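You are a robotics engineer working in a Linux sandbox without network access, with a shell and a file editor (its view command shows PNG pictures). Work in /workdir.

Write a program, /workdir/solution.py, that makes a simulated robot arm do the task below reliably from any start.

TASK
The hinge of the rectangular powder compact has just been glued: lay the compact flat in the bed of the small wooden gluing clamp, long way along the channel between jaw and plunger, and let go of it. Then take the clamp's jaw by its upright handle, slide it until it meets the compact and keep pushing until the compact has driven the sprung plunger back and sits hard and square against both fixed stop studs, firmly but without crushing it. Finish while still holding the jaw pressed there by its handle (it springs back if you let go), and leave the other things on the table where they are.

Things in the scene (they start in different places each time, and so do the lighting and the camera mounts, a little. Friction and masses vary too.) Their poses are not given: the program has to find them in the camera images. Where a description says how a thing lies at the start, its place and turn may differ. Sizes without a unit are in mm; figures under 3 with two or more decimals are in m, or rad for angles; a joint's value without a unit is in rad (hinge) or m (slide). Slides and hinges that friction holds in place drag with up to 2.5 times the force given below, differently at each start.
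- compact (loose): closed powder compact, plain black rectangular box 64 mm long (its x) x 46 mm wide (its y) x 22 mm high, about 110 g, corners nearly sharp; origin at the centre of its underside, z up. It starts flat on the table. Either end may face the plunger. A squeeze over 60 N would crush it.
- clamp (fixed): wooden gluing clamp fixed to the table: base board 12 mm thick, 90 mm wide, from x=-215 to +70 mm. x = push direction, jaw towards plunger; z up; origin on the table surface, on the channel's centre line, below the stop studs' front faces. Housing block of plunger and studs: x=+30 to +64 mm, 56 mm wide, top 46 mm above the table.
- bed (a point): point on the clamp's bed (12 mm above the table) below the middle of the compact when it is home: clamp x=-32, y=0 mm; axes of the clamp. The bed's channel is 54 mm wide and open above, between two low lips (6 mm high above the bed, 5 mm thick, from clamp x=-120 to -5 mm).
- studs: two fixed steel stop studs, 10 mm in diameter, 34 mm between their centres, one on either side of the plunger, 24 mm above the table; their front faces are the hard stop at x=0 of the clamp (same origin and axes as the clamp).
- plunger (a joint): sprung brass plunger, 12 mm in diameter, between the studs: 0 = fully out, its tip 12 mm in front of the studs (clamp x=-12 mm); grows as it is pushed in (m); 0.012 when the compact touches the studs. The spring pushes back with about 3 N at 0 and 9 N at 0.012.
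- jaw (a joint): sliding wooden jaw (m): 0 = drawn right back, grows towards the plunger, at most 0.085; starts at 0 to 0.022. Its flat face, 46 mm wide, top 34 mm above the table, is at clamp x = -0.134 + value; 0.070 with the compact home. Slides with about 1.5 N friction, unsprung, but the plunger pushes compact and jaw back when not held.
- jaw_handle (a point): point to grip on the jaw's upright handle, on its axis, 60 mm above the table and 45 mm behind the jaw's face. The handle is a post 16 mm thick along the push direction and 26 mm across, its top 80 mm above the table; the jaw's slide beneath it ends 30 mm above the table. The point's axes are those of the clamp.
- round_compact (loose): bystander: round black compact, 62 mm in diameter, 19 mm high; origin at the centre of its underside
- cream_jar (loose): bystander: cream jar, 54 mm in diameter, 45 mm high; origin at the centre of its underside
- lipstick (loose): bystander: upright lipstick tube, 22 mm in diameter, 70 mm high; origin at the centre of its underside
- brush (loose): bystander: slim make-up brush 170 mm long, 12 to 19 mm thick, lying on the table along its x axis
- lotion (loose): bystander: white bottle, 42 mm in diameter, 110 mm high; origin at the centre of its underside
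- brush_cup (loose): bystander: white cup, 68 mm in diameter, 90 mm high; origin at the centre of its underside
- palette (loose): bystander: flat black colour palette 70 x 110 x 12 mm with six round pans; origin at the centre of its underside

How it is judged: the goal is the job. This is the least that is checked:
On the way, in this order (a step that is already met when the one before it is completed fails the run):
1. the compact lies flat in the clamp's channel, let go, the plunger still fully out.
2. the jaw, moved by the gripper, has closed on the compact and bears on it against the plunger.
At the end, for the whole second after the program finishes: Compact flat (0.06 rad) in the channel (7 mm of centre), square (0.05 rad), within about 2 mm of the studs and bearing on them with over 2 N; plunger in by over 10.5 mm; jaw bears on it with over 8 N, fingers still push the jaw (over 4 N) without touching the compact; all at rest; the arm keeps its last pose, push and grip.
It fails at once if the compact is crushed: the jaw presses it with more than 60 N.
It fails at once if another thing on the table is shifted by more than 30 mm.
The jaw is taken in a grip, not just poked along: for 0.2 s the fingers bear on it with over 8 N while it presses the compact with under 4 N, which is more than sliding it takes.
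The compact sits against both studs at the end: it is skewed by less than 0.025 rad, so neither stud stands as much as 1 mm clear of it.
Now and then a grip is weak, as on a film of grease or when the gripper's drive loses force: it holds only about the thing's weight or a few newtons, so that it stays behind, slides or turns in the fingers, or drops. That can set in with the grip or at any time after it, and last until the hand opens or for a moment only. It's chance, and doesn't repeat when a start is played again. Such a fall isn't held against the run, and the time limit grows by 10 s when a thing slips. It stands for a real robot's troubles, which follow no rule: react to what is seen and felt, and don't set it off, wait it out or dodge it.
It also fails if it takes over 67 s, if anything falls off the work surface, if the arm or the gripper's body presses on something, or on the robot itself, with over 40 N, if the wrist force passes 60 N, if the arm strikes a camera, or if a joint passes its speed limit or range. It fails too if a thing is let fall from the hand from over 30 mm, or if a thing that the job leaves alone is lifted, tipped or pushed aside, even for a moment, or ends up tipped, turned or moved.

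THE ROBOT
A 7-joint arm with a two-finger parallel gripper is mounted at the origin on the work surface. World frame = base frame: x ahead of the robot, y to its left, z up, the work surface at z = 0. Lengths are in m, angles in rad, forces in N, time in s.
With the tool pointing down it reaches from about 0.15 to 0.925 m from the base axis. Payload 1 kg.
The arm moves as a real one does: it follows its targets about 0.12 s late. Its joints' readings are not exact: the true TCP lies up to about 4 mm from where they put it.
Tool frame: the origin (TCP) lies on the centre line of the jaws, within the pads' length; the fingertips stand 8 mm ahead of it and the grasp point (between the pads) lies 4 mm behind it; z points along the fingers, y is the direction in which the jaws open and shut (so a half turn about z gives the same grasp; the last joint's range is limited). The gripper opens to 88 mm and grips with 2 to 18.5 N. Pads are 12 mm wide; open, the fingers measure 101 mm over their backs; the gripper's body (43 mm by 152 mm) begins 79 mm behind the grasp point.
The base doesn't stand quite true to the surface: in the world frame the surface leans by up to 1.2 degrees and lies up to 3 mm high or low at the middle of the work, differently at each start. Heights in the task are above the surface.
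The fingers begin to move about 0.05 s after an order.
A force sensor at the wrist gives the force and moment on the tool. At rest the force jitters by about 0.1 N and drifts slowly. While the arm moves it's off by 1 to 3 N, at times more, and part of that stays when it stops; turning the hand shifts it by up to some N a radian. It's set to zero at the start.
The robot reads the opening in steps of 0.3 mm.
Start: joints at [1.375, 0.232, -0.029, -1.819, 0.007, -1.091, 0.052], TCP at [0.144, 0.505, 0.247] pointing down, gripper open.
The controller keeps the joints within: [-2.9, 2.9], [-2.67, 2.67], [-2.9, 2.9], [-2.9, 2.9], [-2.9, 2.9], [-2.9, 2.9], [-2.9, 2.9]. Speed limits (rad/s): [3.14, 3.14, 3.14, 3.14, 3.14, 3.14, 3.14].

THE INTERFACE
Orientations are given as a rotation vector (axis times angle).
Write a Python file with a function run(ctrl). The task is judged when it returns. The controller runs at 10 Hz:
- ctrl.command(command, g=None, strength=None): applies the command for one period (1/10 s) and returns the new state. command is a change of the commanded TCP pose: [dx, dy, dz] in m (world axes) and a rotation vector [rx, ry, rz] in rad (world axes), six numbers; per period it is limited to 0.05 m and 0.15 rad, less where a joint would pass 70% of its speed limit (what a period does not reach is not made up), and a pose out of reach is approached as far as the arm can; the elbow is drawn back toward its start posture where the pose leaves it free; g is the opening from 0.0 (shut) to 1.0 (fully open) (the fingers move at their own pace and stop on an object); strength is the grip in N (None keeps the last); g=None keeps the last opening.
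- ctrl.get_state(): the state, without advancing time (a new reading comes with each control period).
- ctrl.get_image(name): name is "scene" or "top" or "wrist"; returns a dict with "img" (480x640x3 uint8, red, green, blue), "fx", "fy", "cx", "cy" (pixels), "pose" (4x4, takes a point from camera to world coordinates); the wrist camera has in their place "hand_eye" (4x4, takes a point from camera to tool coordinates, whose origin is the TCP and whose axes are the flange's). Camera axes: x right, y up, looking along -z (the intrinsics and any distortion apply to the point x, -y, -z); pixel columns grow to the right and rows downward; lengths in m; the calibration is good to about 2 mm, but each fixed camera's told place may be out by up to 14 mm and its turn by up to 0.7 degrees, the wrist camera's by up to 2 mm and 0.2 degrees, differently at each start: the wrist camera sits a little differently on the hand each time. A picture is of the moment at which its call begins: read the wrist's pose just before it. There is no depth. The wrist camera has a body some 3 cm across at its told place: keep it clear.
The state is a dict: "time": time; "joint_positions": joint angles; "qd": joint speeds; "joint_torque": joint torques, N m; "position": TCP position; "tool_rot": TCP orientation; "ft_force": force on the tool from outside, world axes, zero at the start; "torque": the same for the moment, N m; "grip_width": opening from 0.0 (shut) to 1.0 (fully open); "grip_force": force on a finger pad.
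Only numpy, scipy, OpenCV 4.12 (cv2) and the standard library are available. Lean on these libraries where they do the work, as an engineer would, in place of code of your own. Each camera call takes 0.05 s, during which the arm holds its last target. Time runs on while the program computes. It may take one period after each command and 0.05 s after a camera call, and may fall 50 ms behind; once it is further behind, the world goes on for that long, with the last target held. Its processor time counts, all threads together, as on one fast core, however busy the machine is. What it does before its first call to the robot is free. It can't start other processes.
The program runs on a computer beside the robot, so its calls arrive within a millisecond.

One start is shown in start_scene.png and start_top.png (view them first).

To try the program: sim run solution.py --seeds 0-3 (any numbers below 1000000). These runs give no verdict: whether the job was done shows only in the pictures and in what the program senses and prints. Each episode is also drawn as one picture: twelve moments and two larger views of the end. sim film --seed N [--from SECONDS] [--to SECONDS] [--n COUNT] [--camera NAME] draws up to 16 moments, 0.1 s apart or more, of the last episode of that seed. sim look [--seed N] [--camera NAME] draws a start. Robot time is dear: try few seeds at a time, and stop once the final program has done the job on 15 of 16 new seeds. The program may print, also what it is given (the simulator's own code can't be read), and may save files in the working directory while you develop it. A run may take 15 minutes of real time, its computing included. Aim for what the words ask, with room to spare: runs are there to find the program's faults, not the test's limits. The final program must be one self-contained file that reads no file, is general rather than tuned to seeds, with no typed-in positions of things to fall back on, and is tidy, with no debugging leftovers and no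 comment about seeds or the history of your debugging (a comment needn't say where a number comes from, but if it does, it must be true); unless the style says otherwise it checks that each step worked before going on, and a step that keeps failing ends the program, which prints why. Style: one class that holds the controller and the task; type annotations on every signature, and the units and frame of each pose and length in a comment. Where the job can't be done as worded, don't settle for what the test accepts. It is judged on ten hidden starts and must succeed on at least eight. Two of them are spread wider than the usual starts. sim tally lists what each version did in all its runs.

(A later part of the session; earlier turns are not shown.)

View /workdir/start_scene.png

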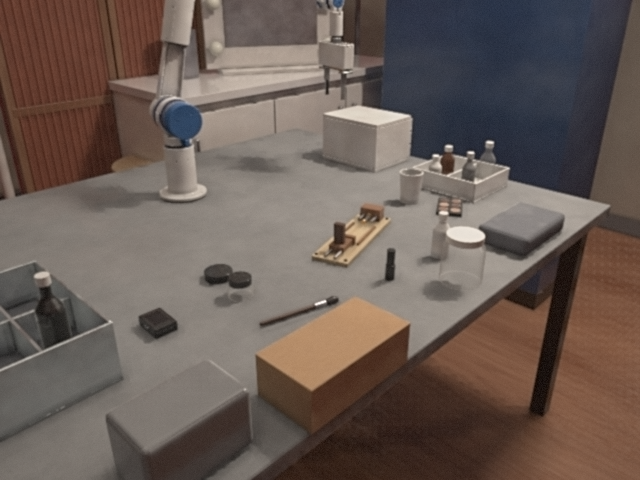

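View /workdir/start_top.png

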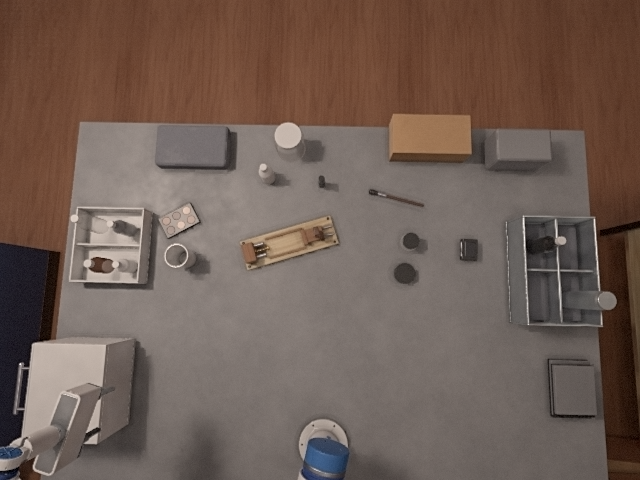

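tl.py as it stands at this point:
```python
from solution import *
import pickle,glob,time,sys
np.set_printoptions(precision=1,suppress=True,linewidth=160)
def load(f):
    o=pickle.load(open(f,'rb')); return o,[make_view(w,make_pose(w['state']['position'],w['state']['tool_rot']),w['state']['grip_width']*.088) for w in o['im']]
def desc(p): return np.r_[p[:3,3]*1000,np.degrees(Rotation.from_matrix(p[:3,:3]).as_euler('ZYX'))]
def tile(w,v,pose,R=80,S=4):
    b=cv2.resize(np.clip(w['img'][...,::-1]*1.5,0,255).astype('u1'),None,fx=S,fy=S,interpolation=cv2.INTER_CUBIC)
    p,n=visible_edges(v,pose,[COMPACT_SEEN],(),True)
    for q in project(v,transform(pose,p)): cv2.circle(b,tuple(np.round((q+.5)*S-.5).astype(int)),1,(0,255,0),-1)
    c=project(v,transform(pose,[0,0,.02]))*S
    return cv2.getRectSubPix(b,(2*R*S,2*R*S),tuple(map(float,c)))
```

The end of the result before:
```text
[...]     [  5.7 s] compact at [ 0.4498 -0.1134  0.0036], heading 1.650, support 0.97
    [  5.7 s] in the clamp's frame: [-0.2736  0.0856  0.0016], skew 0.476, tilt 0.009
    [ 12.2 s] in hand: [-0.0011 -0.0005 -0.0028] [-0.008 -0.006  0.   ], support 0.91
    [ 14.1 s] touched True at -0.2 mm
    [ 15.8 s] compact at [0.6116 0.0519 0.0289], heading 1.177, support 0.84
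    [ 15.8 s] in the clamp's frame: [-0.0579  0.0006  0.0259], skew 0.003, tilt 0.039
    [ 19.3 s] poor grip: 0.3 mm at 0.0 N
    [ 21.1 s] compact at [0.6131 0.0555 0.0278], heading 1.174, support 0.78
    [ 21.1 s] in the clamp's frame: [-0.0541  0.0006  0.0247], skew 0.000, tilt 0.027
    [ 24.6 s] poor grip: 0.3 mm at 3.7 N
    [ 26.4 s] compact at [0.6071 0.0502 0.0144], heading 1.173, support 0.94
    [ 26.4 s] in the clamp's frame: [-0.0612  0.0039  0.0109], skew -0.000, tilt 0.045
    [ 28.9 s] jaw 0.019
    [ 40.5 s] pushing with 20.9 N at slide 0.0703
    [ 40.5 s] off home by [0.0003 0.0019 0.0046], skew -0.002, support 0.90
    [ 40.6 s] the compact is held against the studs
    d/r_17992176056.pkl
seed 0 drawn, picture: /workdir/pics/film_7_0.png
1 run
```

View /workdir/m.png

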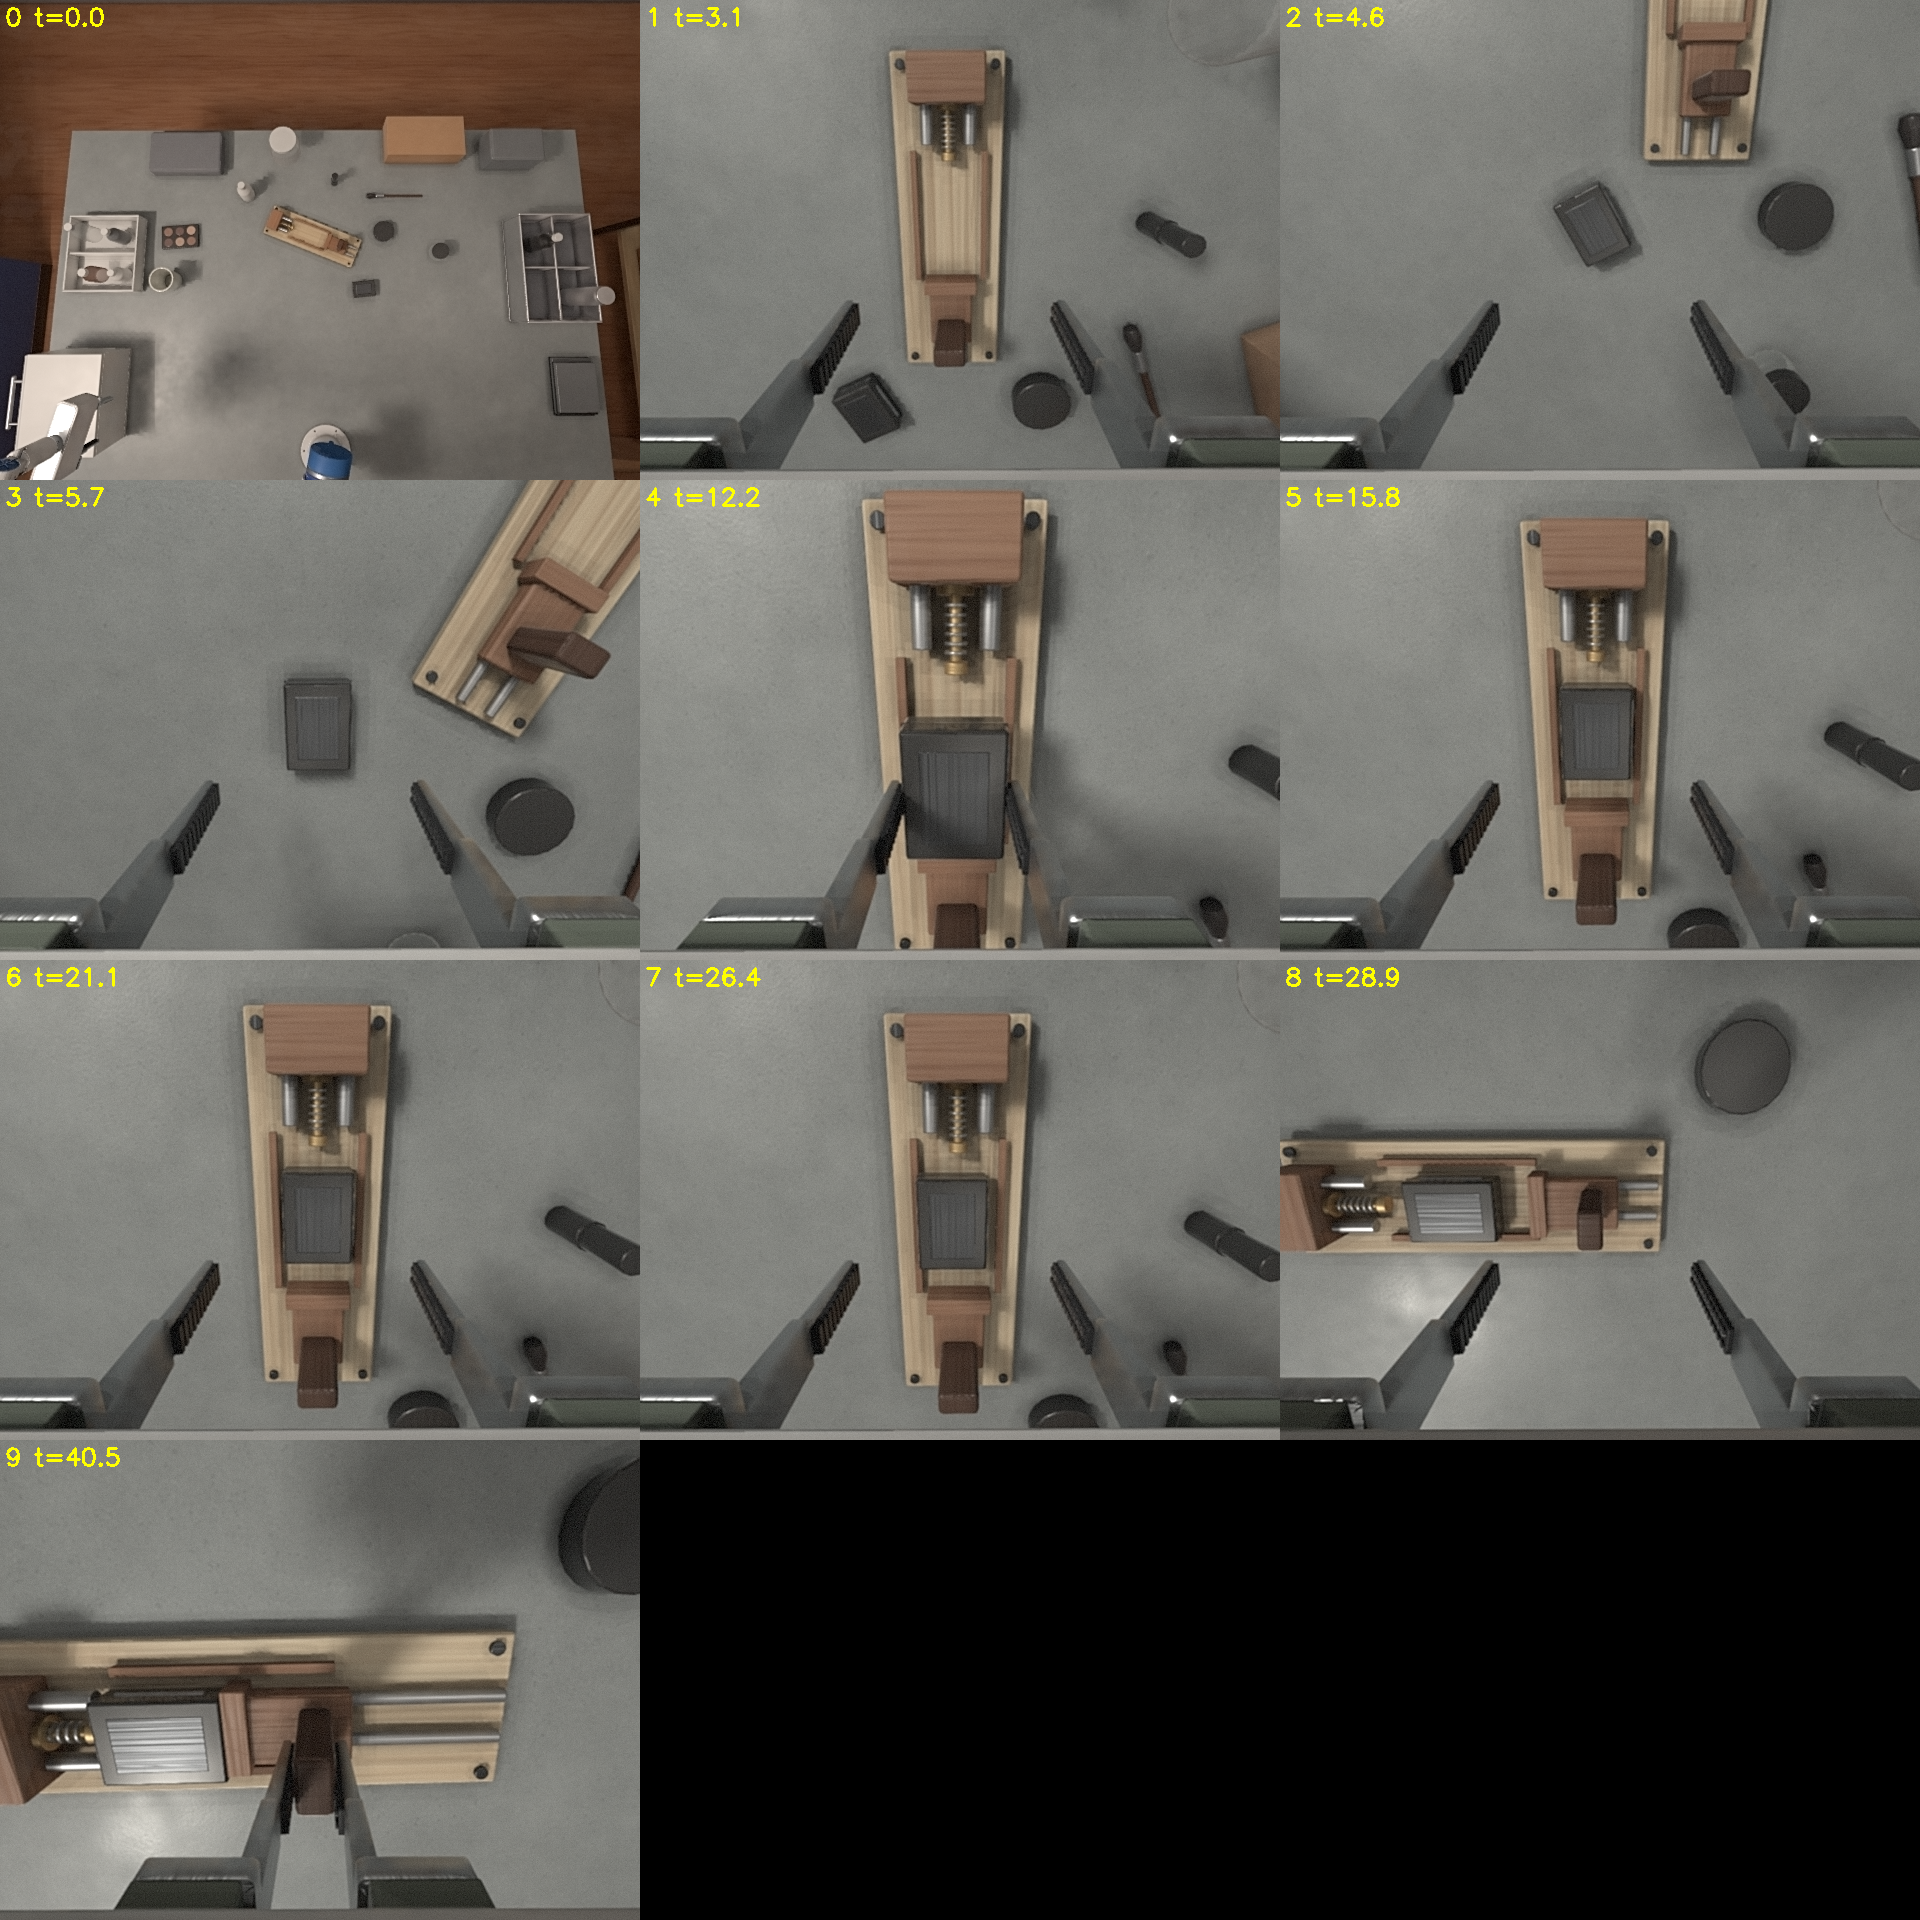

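```bash
cd /workdir; cat > t3.py <<'E'
from tl import *
o,V=load(sorted(glob.glob('d/r_*'))[1]); T=[]
for i in (5,6,7):
  for h in (.016,.028):
    for g,s in spot_compacts(V[i],np.array([.611,.05,h]),.025,.001,1):
      p,su=fit_compact(V[i],g,.05); print(i,h,desc(g),round(s,2),desc(p),round(su,2)); T.append(tile(o['im'][i],V[i],p,70))
  c=project(V[i],transform(p,[0,0,.02]))
  T.append(cv2.cvtColor(cv2.resize(np.clip(cv2.getRectSubPix(V[i]['warm'],(140,140),tuple(map(float,c)))*250+30,0,255).astype('u1'),None,fx=4,fy=4),cv2.COLOR_GRAY2BGR))
cv2.imwrite('m.png',np.vstack([np.hstack(T[i:i+3]) for i in (0,3,6)]))
E
python3 t3.py; cat > lg.py <<'E'
from tl import *
o=pickle.load(open(sys.argv[1] if len(sys.argv[1])>3 else sorted(glob.glob('d/r_*'))[int(sys.argv[1])],'rb')); a,b=map(float,sys.argv[2:4]); c=np.zeros(3)
for cmd,g,s in o['log']:
    if a<=s['time']<=b:
        c+=cmd[:3]; print('%.2f'%s['time'],g if g is None else round(g,2),c*1000,s['position']*1000,s['ft_force'],'w %.1f gf %.1f'%(s['grip_width']*88,s['grip_force']))
E
python3 lg.py -1 28.8 41; python3 lg.py -1 5.7 15
```

View /workdir/m.png

```text
5 0.016 [610.1  50.4  16.   66.    0.    0. ] 0.27 [609.4  50.1  15.   67.4   0.7  -1.2] 0.73
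5 0.028 [613.4  55.5  28.   66.    0.    0. ] 0.26 [611.6  51.9  29.   67.4   1.7   0.5] 0.84
6 0.016 [610.1  50.4  16.   66.    0.    0. ] 0.24 [608.8  50.   14.3  67.1   0.4   0.2] 0.74
6 0.028 [613.4  55.5  28.   66.    0.    0. ] 0.24 [612.9  55.5  27.6  67.3   1.2   0.7] 0.81
7 0.016 [608.3  51.2  16.   66.    0.    0. ] 0.26 [607.1  50.3  14.5  67.2   1.7   1.2] 0.94
7 0.028 [609.8  57.1  28.   66.    0.    0. ] 0.26 [607.8  53.3  29.8  67.4   3.1   0.1] 0.78
28.81 None [0. 0. 0.] [571.7 -47.2 134.2] [ 1.  -1.4  0.2] w 88.1 gf 0.0
28.91 None [0. 0. 0.] [571.5 -46.8 134. ] [ 0.9 -1.4  0.1] w 88.1 gf 0.0
29.06 0.57 [0. 0. 0.] [571.4 -46.7 133.8] [ 0.9 -1.3  0.2] w 83.8 gf 0.0
29.16 None [ 0.1  0.6 -3.7] [571.6 -46.7 133.3] [ 1.5 -1.8  0.4] w 67.8 gf 0.0
29.26 None [  0.3   2.1 -12.6] [572.  -46.  130.7] [ 0.7 -1.7  0.5] w 52.9 gf 0.0
29.36 None [  0.5   3.9 -23.3] [572.2 -44.7 123.2] [ 0.7 -2.   0.6] w 50.2 gf 0.0
29.46 None [  0.7   5.4 -32.2] [571.8 -42.9 112.6] [ 0.6 -1.2  0.3] w 49.9 gf 0.0
29.56 None [  0.7   6.  -35.9] [571.5 -41.4 103.3] [ 0.9 -1.2 -0.7] w 49.9 gf 0.0
29.66 None [  0.7   6.  -35.9] [571.6 -40.7  98.6] [ 1.1 -1.6 -0.5] w 49.9 gf 0.0
29.76 None [  0.7   6.  -35.9] [571.9 -40.7  97.5] [ 1.1 -1.2  0.2] w 49.9 gf 0.0
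29.86 None [  0.7   6.  -40.9] [572.2 -40.7  96.6] [ 1.2 -1.3  0.1] w 49.9 gf 0.0
29.96 None [  0.7   6.  -45.9] [572.5 -40.7  93.8] [ 1.3 -1.2 -0. ] w 49.9 gf 0.0
30.06 None [  0.7   6.  -50.9] [572.3 -40.6  88.9] [ 0.9 -1.7  0.3] w 49.9 gf 0.0
30.16 None [  0.7   6.  -55.9] [572.1 -40.6  83.5] [ 0.9 -1.5  0.3] w 49.9 gf 0.0
30.26 None [  0.7   6.  -60.9] [572.1 -40.6  78.4] [ 1.1 -1.1 -0.2] w 49.9 gf 0.0
30.36 None [  0.7   6.  -65.9] [572.1 -40.6  73.4] [ 1.1 -1.8 -0.4] w 49.9 gf 0.0
30.46 None [  0.7   6.  -70.9] [572.1 -40.6  68.4] [ 1.1 -1.8 -0.1] w 49.9 gf 0.0
30.56 None [  0.7   6.  -75.9] [572.1 -40.6  63.3] [ 0.8 -1.9  0.3] w 49.9 gf 0.0
30.66 None [  0.7   6.  -77.9] [571.9 -40.6  58.7] [ 0.9 -1.8  0.1] w 49.9 gf 0.0
30.76 None [  0.7   6.  -78. ] [571.8 -40.6  56.2] [ 0.8 -1.4  0.1] w 49.9 gf 0.0
30.86 None [  0.7   6.  -78. ] [572.  -40.6  55.6] [ 0.9 -1.5  0.2] w 49.9 gf 0.0
30.96 None [  0.7   6.  -78. ] [572.  -40.6  55.1] [ 0.8 -1.7  0.5] w 49.9 gf 0.0
31.06 None [  0.7   6.  -78. ] [571.8 -40.6  54.7] [ 0.9 -1.6  0.2] w 49.9 gf 0.0
31.16 0.0 [  0.7   6.  -78. ] [571.8 -40.6  54.7] [ 1.  -1.4  0.1] w 45.9 gf 0.0
31.26 None [  0.7   6.  -78. ] [571.9 -40.6  55.1] [ 1.  -1.4  0. ] w 29.9 gf 0.0
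31.36 None [  0.7   6.  -78. ] [571.7 -41.2  55.3] [ 1.  -2.3  0.1] w 16.0 gf 18.5
31.46 None [  0.7   6.  -78. ] [571.7 -41.2  55.3] [ 1.  -2.5 -1. ] w 16.0 gf 18.5
31.56 None [  0.7   6.  -78. ] [571.7 -41.2  55.3] [ 1.2 -2.8 -1.4] w 16.0 gf 18.5
31.66 None [  0.7   6.  -78. ] [571.7 -41.2  55.3] [ 1.2 -3.  -2.1] w 16.0 gf 18.5
31.76 None [  0.7   6.  -78. ] [571.7 -41.2  55.3] [ 1.2 -3.2 -2.4] w 16.0 gf 18.5
31.86 None [  0.7   6.  -78. ] [571.7 -41.2  55.3] [ 1.4 -3.5 -2.8] w 16.0 gf 18.5
31.96 None [  2.3   9.7 -78. ] [571.7 -41.2  55.3] [ 0.6 -5.  -2.8] w 16.0 gf 18.5
32.06 None [  3.8  13.4 -78. ] [572.1 -40.2  55.3] [ 1.  -5.2 -2.5] w 16.0 gf 18.5
32.16 None [  5.4  17.1 -77.9] [573.6 -36.4  55.4] [ 2.7 -5.9 -7.6] w 16.0 gf 18.5
32.26 None [  6.9  20.8 -78.1] [575.4 -31.9  55.4] [ 2.6 -5.7 -7.9] w 16.0 gf 18.5
32.36 None [  8.5  24.4 -78.2] [577.2 -27.4  55.5] [ 1.7 -5.6 -6.8] w 16.0 gf 18.5
32.46 None [ 10.1  28.1 -78.3] [579.  -23.1  55.5] [ 0.8 -5.1 -4.9] w 16.0 gf 18.5
32.56 None [ 11.6  31.8 -78.3] [580.6 -19.1  55.6] [ 0.3 -5.4 -4.3] w 16.0 gf 18.5
32.66 None [ 13.2  35.5 -78.4] [582.  -15.5  55.6] [-0.3 -5.5 -3.1] w 16.0 gf 18.5
32.76 None [ 14.7  39.2 -78.3] [583.6 -11.6  55.6] [-1.3 -4.9 -1.1] w 16.0 gf 18.5
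32.86 None [ 16.   42.2 -78.3] [585.2  -7.7  55.7] [-2.2 -4.7 -0.7] w 16.0 gf 18.5
32.96 None [ 16.9  44.5 -78.3] [586.5  -4.5  55.7] [-3.  -5.9  0.2] w 16.0 gf 18.5
33.06 None [ 17.6  46.1 -78.2] [586.5  -4.4  55.7] [-4.9 -7.   2.1] w 16.0 gf 18.5
33.16 None [ 18.2  47.7 -78.2] [586.7  -3.7  55.7] [-4.8 -7.1  2.3] w 16.0 gf 18.5
33.26 None [ 18.8  49.2 -78.2] [587.2  -2.6  55.7] [-5.1 -7.7  2.5] w 16.0 gf 18.5
33.36 None [ 19.3  50.4 -78.2] [587.5  -1.7  55.7] [-5.5 -8.4  2.8] w 16.0 gf 18.5
33.46 None [ 19.7  51.5 -78.1] [587.8  -1.   55.7] [-5.9 -8.3  2.8] w 16.0 gf 18.6
33.56 None [ 20.   52.5 -78.1] [588.1  -0.3  55.7] [-5.9 -9.1  2.9] w 16.0 gf 18.6
33.66 None [ 20.3  53.3 -78.1] [588.3   0.2  55.7] [-6.2 -9.3  2.8] w 16.0 gf 18.6
33.76 None [ 20.6  53.9 -78. ] [588.5   0.7  55.7] [-6.2 -9.4  2.7] w 16.0 gf 18.6
33.86 None [ 20.8  54.5 -78. ] [588.7   1.2  55.7] [-6.2 -9.8  2.8] w 16.0 gf 18.6
33.96 None [ 20.9  55.  -78. ] [588.9   1.6  55.7] [ -6.  -10.1   2.5] w 16.0 gf 18.6
34.06 None [ 21.1  55.5 -78. ] [589.1   2.   55.7] [ -5.9 -10.3   2.5] w 16.0 gf 18.6
34.16 None [ 21.3  56.  -78. ] [589.2   2.4  55.7] [ -6.2 -10.6   2.5] w 16.0 gf 18.6
34.26 None [ 21.4  56.5 -77.9] [589.4   2.8  55.8] [ -6.2 -10.9   2.3] w 16.0 gf 18.6
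34.36 None [ 21.6  56.9 -77.9] [589.5   3.1  55.8] [ -5.8 -10.8   2.2] w 16.0 gf 18.6
34.46 None [ 21.7  57.3 -77.9] [589.7   3.5  55.8] [ -5.9 -11.1   2.2] w 16.0 gf 18.6
34.56 None [ 21.9  57.8 -77.9] [589.8   3.9  55.8] [ -6.2 -11.2   2. ] w 16.0 gf 18.6
34.66 None [ 22.1  58.2 -77.9] [589.9   4.2  55.8] [ -6.1 -11.4   2.3] w 16.0 gf 18.6
34.76 None [ 22.2  58.6 -77.9] [590.1   4.5  55.8] [ -5.8 -11.6   2.3] w 16.0 gf 18.6
34.86 None [ 22.4  59.1 -77.9] [590.2   4.8  55.8] [ -6.  -11.6   2.3] w 16.0 gf 18.6
34.96 None [ 22.5  59.5 -77.9] [590.3   5.1  55.8] [ -6.  -12.2   2.1] w 16.0 gf 18.6
35.06 None [ 22.7  59.9 -77.9] [590.4   5.4  55.8] [ -6.1 -12.2   2.2] w 16.0 gf 18.6
35.16 None [ 22.8  60.3 -77.9] [590.5   5.7  55.8] [ -5.9 -12.5   2.1] w 16.0 gf 18.6
35.26 None [ 23.   60.7 -77.9] [590.6   5.9  55.8] [ -6.2 -12.6   2.3] w 16.0 gf 18.6
35.36 None [ 23.2  61.1 -77.9] [590.7   6.2  55.8] [ -6.3 -12.6   2.3] w 16.0 gf 18.6
35.46 None [ 23.3  61.4 -77.8] [590.8   6.4  55.8] [ -6.5 -12.7   2.3] w 16.0 gf 18.6
35.56 None [ 23.4  61.8 -77.8] [590.9   6.6  55.8] [ -6.6 -13.2   2.4] w 16.0 gf 18.6
35.66 None [ 23.6  62.2 -77.8] [590.9   6.6  55.8] [ -6.7 -13.1   2.5] w 16.0 gf 18.6
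35.76 None [ 23.7  62.5 -77.8] [590.9   6.6  55.8] [ -6.7 -13.4   2.6] w 16.0 gf 18.6
35.86 None [ 23.8  62.9 -77.8] [590.9   6.6  55.8] [ -7.1 -13.7   2.6] w 16.0 gf 18.6
35.96 None [ 23.9  63.2 -77.8] [590.9   6.6  55.8] [ -7.2 -13.8   2.8] w 16.0 gf 18.6
36.06 None [ 24.1  63.5 -77.7] [590.9   6.6  55.8] [ -7.3 -14.2   2.8] w 16.0 gf 18.6
36.16 None [ 24.2  63.9 -77.7] [590.9   6.6  55.8] [ -7.5 -14.4   2.8] w 16.0 gf 18.6
36.26 None [ 24.3  64.2 -77.7] [590.9   6.6  55.8] [ -7.6 -14.7   2.5] w 16.0 gf 18.6
36.36 None [ 24.4  64.5 -77.7] [590.9   6.6  55.8] [ -7.6 -14.8   2.7] w 16.0 gf 18.6
36.46 None [ 24.5  64.7 -77.7] [590.9   6.6  55.8] [ -7.7 -15.2   3. ] w 16.0 gf 18.6
36.56 None [ 24.6  65.  -77.6] [590.9   6.6  55.8] [ -7.6 -15.3   2.8] w 16.0 gf 18.6
36.66 None [ 24.7  65.3 -77.6] [590.9   6.6  55.8] [ -7.8 -15.6   2.8] w 16.0 gf 18.6
36.76 None [ 24.7  65.6 -77.6] [590.9   6.6  55.8] [ -7.9 -15.7   3. ] w 16.0 gf 18.6
36.86 None [ 24.8  65.8 -77.6] [590.9   6.6  55.8] [ -8.1 -16.    3. ] w 16.0 gf 18.6
36.96 None [ 24.9  66.1 -77.5] [590.9   6.6  55.7] [ -8. -16.   3.] w 16.0 gf 18.6
37.06 None [ 25.   66.3 -77.5] [590.9   6.6  55.7] [ -8.  -16.2   2.6] w 16.0 gf 18.6
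37.16 None [ 25.1  66.5 -77.5] [590.9   6.6  55.8] [ -8.3 -16.4   2.8] w 16.0 gf 18.6
37.26 None [ 25.1  66.8 -77.5] [590.9   6.6  55.7] [ -8.2 -16.6   3. ] w 16.0 gf 18.6
37.36 None [ 25.2  67.  -77.4] [590.9   6.6  55.7] [ -8.2 -16.8   2.7] w 16.0 gf 18.7
37.46 None [ 25.3  67.2 -77.4] [590.9   6.6  55.7] [ -8.4 -17.    2.8] w 16.0 gf 18.6
37.56 None [ 25.3  67.4 -77.4] [590.9   6.6  55.7] [ -8.4 -17.1   2.7] w 16.0 gf 18.6
37.66 None [ 25.4  67.6 -77.4] [590.9   6.6  55.7] [ -8.4 -17.5   2.6] w 16.0 gf 18.6
37.76 None [ 25.5  67.8 -77.3] [590.9   6.6  55.7] [ -8.5 -17.5   2.7] w 16.0 gf 18.6
37.86 None [ 25.5  68.  -77.3] [590.9   6.6  55.7] [ -8.7 -17.7   2.6] w 16.0 gf 18.7
37.96 None [ 25.6  68.1 -77.3] [591.    6.6  55.7] [ -8.5 -17.8   2.6] w 16.0 gf 18.6
38.06 None [ 25.6  68.3 -77.3] [590.9   6.6  55.7] [ -8.6 -17.6   2.3] w 16.0 gf 18.6
38.16 None [ 25.7  68.5 -77.3] [590.9   6.6  55.7] [ -8.5 -18.1   2.2] w 16.0 gf 18.6
38.26 None [ 25.7  68.7 -77.3] [590.9   6.6  55.7] [ -8.6 -18.    2.1] w 16.0 gf 18.6
38.36 None [ 25.8  68.8 -77.3] [591.    6.7  55.7] [ -8.6 -18.4   2. ] w 16.0 gf 18.7
38.46 None [ 25.8  69.  -77.3] [590.9   6.6  55.7] [ -8.8 -18.4   2.7] w 16.0 gf 18.7
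38.56 None [ 25.9  69.1 -77.3] [590.9   6.6  55.7] [ -8.8 -18.6   2.7] w 16.0 gf 18.6
38.66 None [ 25.9  69.3 -77.2] [591.    6.7  55.7] [ -8.9 -18.5   2.7] w 16.0 gf 18.6
38.76 None [ 26.   69.4 -77.2] [590.9   6.6  55.7] [ -8.6 -18.9   2.7] w 16.0 gf 18.6
38.86 None [ 26.   69.5 -77.2] [591.    6.7  55.7] [ -8.9 -18.9   2.2] w 16.0 gf 18.6
38.96 None [ 26.1  69.7 -77.2] [591.    6.6  55.7] [ -8.5 -19.    2.1] w 16.0 gf 18.7
39.06 None [ 26.1  69.8 -77.2] [591.    6.6  55.7] [ -8.6 -19.2   2. ] w 16.0 gf 18.7
39.16 None [ 26.2  69.9 -77.2] [591.    6.7  55.7] [ -9.1 -19.2   2.4] w 16.0 gf 18.7
39.26 None [ 26.2  70.  -77.2] [591.    6.7  55.7] [ -9.1 -19.2   2.6] w 16.0 gf 18.6
39.36 None [ 26.2  70.1 -77.2] [591.    6.7  55.7] [ -9.2 -19.2   2.7] w 16.0 gf 18.6
39.46 None [ 26.3  70.2 -77.1] [591.    6.6  55.7] [ -9.1 -19.3   2.7] w 16.0 gf 18.6
39.56 None [ 26.3  70.4 -77.1] [591.    6.7  55.7] [ -9.2 -19.6   2.5] w 16.0 gf 18.6
39.66 None [ 26.3  70.5 -77.1] [591.    6.7  55.7] [ -9.2 -19.5   2.5] w 16.0 gf 18.6
39.76 None [ 26.4  70.6 -77.1] [591.    6.7  55.7] [ -9.4 -19.8   2.6] w 16.0 gf 18.7
39.86 None [ 26.4  70.7 -77.1] [591.    6.7  55.7] [ -9.3 -19.7   2.5] w 16.0 gf 18.7
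39.96 None [ 26.4  70.8 -77.1] [591.    6.7  55.7] [ -9.4 -19.7   2.4] w 16.0 gf 18.7
40.06 None [ 26.4  70.9 -77.1] [591.    6.7  55.7] [ -9.3 -19.8   2.3] w 16.0 gf 18.7
40.16 None [ 26.5  70.9 -77. ] [591.    6.7  55.7] [ -9.2 -20.    2.1] w 16.0 gf 18.6
40.26 None [ 26.5  71.  -77. ] [591.    6.7  55.7] [ -9.3 -20.    2.5] w 16.0 gf 18.6
40.36 None [ 26.5  71.1 -77. ] [591.    6.7  55.7] [ -9.2 -20.    2.4] w 16.0 gf 18.6
40.46 None [ 26.5  71.2 -77. ] [591.    6.7  55.7] [ -9.3 -20.1   2.5] w 16.0 gf 18.6
40.61 None [ 26.5  71.2 -77. ] [591.    6.7  55.7] [ -9.2 -20.3   1.8] w 16.0 gf 18.6
5.73 None [0. 0. 0.] [ 449.1 -114.3  115.4] [-0.3 -0.1  0.4] w 88.1 gf 0.0
5.88 0.66 [0. 0. 0.] [ 449.1 -114.1  115. ] [-0.4 -0.   0.1] w 83.8 gf 0.0
5.98 None [0.5 0.4 0. ] [ 449.  -114.1  114.8] [-0.5  0.1  0.1] w 67.8 gf 0.0
6.08 None [1.1 0.8 0. ] [ 449.2 -113.8  114.5] [-0.4  0.3 -0.1] w 59.2 gf 0.0
6.18 None [1.1 0.8 0. ] [ 449.4 -113.4  114.3] [-0.5  0.1  0.1] w 58.2 gf 0.0
6.28 None [1.1 0.8 0. ] [ 449.5 -113.3  114.2] [-0.7  0.1 -0.2] w 57.9 gf 0.0
6.38 None [1.1 0.8 0. ] [ 449.6 -113.3  114.2] [-0.5  0.1 -0.1] w 57.9 gf 0.0
6.48 None [ 1.1  0.8 -5. ] [ 450.1 -113.4  113.8] [-0.8 -0.   0.1] w 57.9 gf 0.0
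6.58 None [  1.1   0.8 -17.1] [ 451.1 -113.7  109.6] [-0.8 -0.3  0.3] w 57.9 gf 0.0
6.68 None [  1.1   0.8 -31.4] [ 450.7 -113.6   98.8] [ 0.6 -0.1  0.6] w 57.9 gf 0.0
6.78 None [  1.1   0.8 -43.4] [ 450.  -113.4   85. ] [-0.8 -0.3 -0.2] w 57.9 gf 0.0
6.88 None [  1.1   0.8 -48.5] [ 449.4 -113.3   73.2] [-0.2  0.1  0.6] w 57.9 gf 0.0
6.98 None [  1.1   0.8 -48.5] [ 449.2 -113.3   67.1] [-0.5  0.1 -0. ] w 57.9 gf 0.0
7.08 None [  1.1   0.8 -48.5] [ 449.7 -113.4   66. ] [-0.4  0.1 -0.1] w 57.9 gf 0.0
7.18 None [  1.1   0.8 -52.5] [ 450.3 -113.5   65.7] [-0.7  0.3  0.4] w 57.9 gf 0.0
7.28 None [  1.1   0.8 -56.5] [ 450.4 -113.4   62.9] [-0.3  0.1 -0. ] w 57.9 gf 0.0
7.38 None [  1.1   0.8 -60.5] [ 450.1 -113.4   58.7] [-0.5  0.   0.2] w 57.9 gf 0.0
7.48 None [  1.1   0.8 -64.5] [ 449.9 -113.4   54.6] [-0.4  0.3 -0.1] w 57.9 gf 0.0
7.58 None [  1.1   0.8 -68.5] [ 449.9 -113.4   50.5] [-0.   0.1 -0.2] w 57.9 gf 0.0
7.68 None [  1.1   0.8 -72.5] [ 449.9 -113.4   46.5] [-0.9  0.1  0.2] w 57.9 gf 0.0
7.78 None [  1.1   0.8 -76.5] [ 449.9 -113.4   42.5] [-0.2  0.5 -0.2] w 57.9 gf 0.0
7.88 None [  1.1   0.8 -80.5] [ 449.9 -113.4   38.5] [-0.4  0.2  0.5] w 57.9 gf 0.0
7.98 None [  1.1   0.8 -84.5] [ 449.9 -113.4   34.5] [-0.9 -0.1 -0. ] w 57.9 gf 0.0
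8.08 None [  1.1   0.8 -88.5] [ 449.9 -113.4   30.5] [-0.3  0.3  0.1] w 57.9 gf 0.0
8.18 None [  1.1   0.8 -92.5] [ 449.9 -113.4   26.5] [-0.6  0.3  0.1] w 57.9 gf 0.0
8.28 None [  1.1   0.8 -93.5] [ 449.7 -113.4   22.9] [-0.4  0.1 -0.2] w 57.9 gf 0.0
8.38 None [  1.1   0.8 -93.6] [ 449.7 -113.3   21.2] [-0.7  0.   0.2] w 57.9 gf 0.0
8.48 0.0 [  1.1   0.8 -93.6] [ 449.9 -113.4   21. ] [-0.5  0.   0.2] w 53.9 gf 0.0
8.58 None [  1.1   0.8 -93.6] [ 449.9 -113.3   21. ] [-0.6  0.3  0.9] w 45.6 gf 18.5
8.68 None [  1.1   0.8 -93.6] [ 449.9 -113.3   20.9] [-1.1  0.4  1.9] w 45.6 gf 18.5
8.78 None [  1.1   0.8 -93.6] [ 449.9 -113.4   20.9] [-1.3  0.6  2.5] w 45.6 gf 18.5
8.88 None [  1.1   0.8 -93.6] [ 449.9 -113.4   20.9] [-1.5  0.6  3.6] w 45.6 gf 18.5
8.98 None [  1.1   0.8 -89.6] [ 449.9 -113.4   21. ] [-0.6 -0.1 -1.4] w 45.6 gf 18.5
9.08 None [  1.1   0.8 -79. ] [ 448.3 -113.    23.8] [-1.1 -0.3 -1.5] w 45.6 gf 18.5
9.18 None [  1.1   0.8 -64. ] [ 447.4 -112.5   33. ] [-0.6 -0.1 -1.8] w 45.6 gf 18.5
9.28 None [  1.1   0.8 -46.8] [ 448.7 -112.6   47.8] [-0.2 -0.2 -1.7] w 45.6 gf 18.5
9.38 None [  1.1   0.8 -29.6] [ 449.1 -112.8   64.6] [-0.6 -0.2 -1.1] w 45.6 gf 18.5
9.48 None [  1.1   0.8 -14.6] [ 449.4 -112.9   81.5] [-0.8 -0.1 -0.9] w 45.6 gf 18.5
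9.58 None [ 1.1  0.8 -4. ] [ 449.6 -112.9   96.5] [-0.1  0.  -1.2] w 45.6 gf 18.5
9.68 None [ 1.1  0.8 -0. ] [ 449.8 -113.1  107.6] [-0.1 -0.2 -0.9] w 45.6 gf 18.5
9.78 None [ 1.3  3.8 -0. ] [ 449.9 -112.9  112.9] [-0.5 -0.1 -1.3] w 45.6 gf 18.5
9.88 None [ 2.1 12.4 -0. ] [ 450. -110.  114.] [-0.9 -0.5 -1.6] w 45.6 gf 18.5
9.98 None [ 3.4 25.7 -0. ] [ 451.7 -102.7  114.6] [-1.3  0.3 -1.7] w 45.6 gf 18.5
10.08 None [ 5.5 43.1 -0. ] [452.7 -90.9 114.7] [-0.2  0.3 -1.5] w 45.6 gf 18.5
10.18 None [ 8.6 63.7 -0. ] [454.5 -74.7 114.7] [-0.7  0.7 -1.6] w 45.6 gf 18.5
10.28 None [13.1 86.6 -0. ] [457.4 -54.7 114.7] [-1.  -0.6 -1.6] w 45.6 gf 18.5
10.38 None [ 19.5 111.1  -0. ] [460.9 -32.2 114.9] [-0.6 -0.1 -2. ] w 45.6 gf 18.5
10.48 None [ 28.5 135.9  -0. ] [467.3  -8.3 115.2] [ 0.3 -0.3 -1.2] w 45.6 gf 18.5
10.58 None [ 41.2 159.4  -0. ] [476.1  16.2 115.3] [-0.6 -0.2 -0.7] w 45.6 gf 18.5
10.68 None [ 59.1 178.7  -0. ] [488.5  39.4 115.4] [ 0.2 -0.1  0.1] w 45.6 gf 18.5
10.78 None [ 81.8 189.2  -0. ] [505.5  58.8 115.5] [-1.7 -0.6 -1.4] w 45.6 gf 18.5
10.88 None [105.1 189.6  -0. ] [527.   70.9 115.6] [-0.2  0.3 -1. ] w 45.6 gf 18.5
10.98 None [125.1 184.1  -0. ] [549.6  74.8 115.4] [ 0.3  0.2 -1.5] w 45.6 gf 18.5
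11.08 None [141.  176.7  -0. ] [569.8  72.5 115.2] [ 0.3 -0.3 -2.3] w 45.6 gf 18.5
11.18 None [152.5 169.9  -0. ] [586.1  66.4 115. ] [-0.4  0.6 -2.2] w 45.6 gf 18.5
11.28 None [159.7 165.2  -0. ] [598.3  59.4 114.9] [-0.2 -0.1 -1.3] w 45.6 gf 18.5
11.38 None [162.2 163.5  -0. ] [606.2  53.6 114.7] [ 0.2 -0.4 -1.5] w 45.6 gf 18.5
11.48 None [162.2 163.5  -4.8] [609.8  50.  114.1] [ 0.3  0.1 -1.8] w 45.6 gf 18.5
11.58 None [162.2 163.5 -16.3] [611.5  48.3 110.3] [ 0.   0.  -1.2] w 45.6 gf 18.5
11.68 None [162.2 163.5 -29.9] [612.3  48.8 100.5] [ 0.2 -0.7 -0.3] w 45.6 gf 18.5
11.78 None [162.2 163.5 -41.4] [611.3  49.2  86.9] [ 0.4 -0.7 -1.3] w 45.6 gf 18.5
11.88 None [162.2 163.5 -46.2] [610.4  49.2  75.1] [-0.2 -0.5 -2.3] w 45.6 gf 18.5
11.98 None [162.2 163.5 -46.2] [610.3  49.2  69.2] [ 0.4 -0.  -1.7] w 45.6 gf 18.5
12.08 None [162.2 163.5 -46.2] [610.9  49.2  68.3] [ 0.2 -0.  -1.4] w 45.6 gf 18.5
12.18 None [162.2 163.5 -46.2] [611.2  49.3  68.2] [ 0.2  0.1 -1.4] w 45.6 gf 18.5
12.33 None [162.3 163.5 -49.5] [611.2  49.3  67.9] [ 0.2  0.2 -1.1] w 45.6 gf 18.5
12.43 None [162.4 163.7 -56.6] [611.6  49.4  65.7] [-0.2  0.3 -0.9] w 45.6 gf 18.5
12.53 None [162.5 163.8 -63.8] [611.6  49.6  59.3] [ 0.   1.1 -0.9] w 45.6 gf 18.5
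12.63 None [162.6 163.9 -67.1] [611.2  49.7  52.1] [-0.3  0.4 -1.2] w 45.6 gf 18.5
12.73 None [162.6 163.9 -67.1] [611.   49.7  47.9] [-0.1 -0.1 -1.5] w 45.6 gf 18.5
12.83 None [162.6 163.9 -67.1] [611.3  49.7  47.2] [ 0.1  0.1 -1.2] w 45.6 gf 18.5
12.93 None [162.6 163.9 -68.3] [611.6  49.7  47.2] [ 0.1  0.1 -1.4] w 45.6 gf 18.5
13.03 None [162.6 163.9 -69.5] [611.7  49.7  46.6] [ 0.3 -0.  -1.2] w 45.6 gf 18.5
13.13 None [162.6 163.9 -70.7] [611.5  49.8  45.4] [ 0.1  0.1 -1.1] w 45.6 gf 18.5
13.23 None [162.6 163.9 -71.9] [611.5  49.8  44. ] [ 0.2  0.1 -1.5] w 45.6 gf 18.5
13.33 None [162.6 163.9 -73.1] [611.4  49.7  42.8] [ 0.  -0.  -1.5] w 45.6 gf 18.5
13.43 None [162.6 163.9 -74.3] [611.4  49.7  41.5] [-0.2  0.2 -1.1] w 45.6 gf 18.5
13.53 None [162.6 163.9 -75.5] [611.4  49.7  40.3] [-0.   0.4 -1.6] w 45.6 gf 18.5
13.63 None [162.6 163.9 -76.7] [611.4  49.7  39.1] [-0.   0.1 -1.5] w 45.6 gf 18.5
13.73 None [162.6 163.9 -77.9] [611.4  49.7  37.9] [ 0.1  0.1 -1.3] w 45.6 gf 18.5
13.83 None [162.6 163.9 -79.1] [611.4  49.7  36.7] [-0.2 -0.1 -1.4] w 45.6 gf 18.5
13.93 None [162.6 163.9 -80.3] [611.4  49.7  35.5] [-0.1  0.1 -1.2] w 45.6 gf 18.5
14.03 None [162.6 163.9 -81.5] [611.4  49.7  34.8] [-1.5  0.6  4.4] w 45.6 gf 18.5
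14.13 None [162.6 163.9 -79.3] [611.8  49.7  34.8] [-1.6  0.4  4.4] w 45.6 gf 18.5
14.23 0.66 [162.6 163.9 -79.3] [611.8  49.7  34.6] [-0.5  0.   0.1] w 49.5 gf 0.0
14.33 None [162.6 163.9 -79.3] [611.7  49.8  34.6] [0.  0.1 0. ] w 56.9 gf 0.0
14.43 None [162.6 163.9 -79.3] [611.6  49.7  34.5] [ 0.1 -0.1 -0.2] w 57.9 gf 0.0
14.53 None [162.6 163.9 -79.3] [611.4  49.7  34.4] [0.2 0.1 0.2] w 57.9 gf 0.0
14.63 None [162.6 163.9 -74.9] [611.   49.7  34.8] [ 0.1 -0.2 -0.3] w 57.9 gf 0.0
14.73 None [162.6 163.9 -63.7] [609.9  49.6  38.6] [-0.  -0.2 -0.2] w 57.9 gf 0.0
14.83 None [162.6 163.9 -48.4] [609.5  49.5  48.7] [-0.7  0.2 -0.8] w 57.9 gf 0.0
14.93 None [162.6 163.9 -31.7] [610.6  49.6  64. ] [ 0.  -0.3 -0.4] w 57.9 gf 0.0
```

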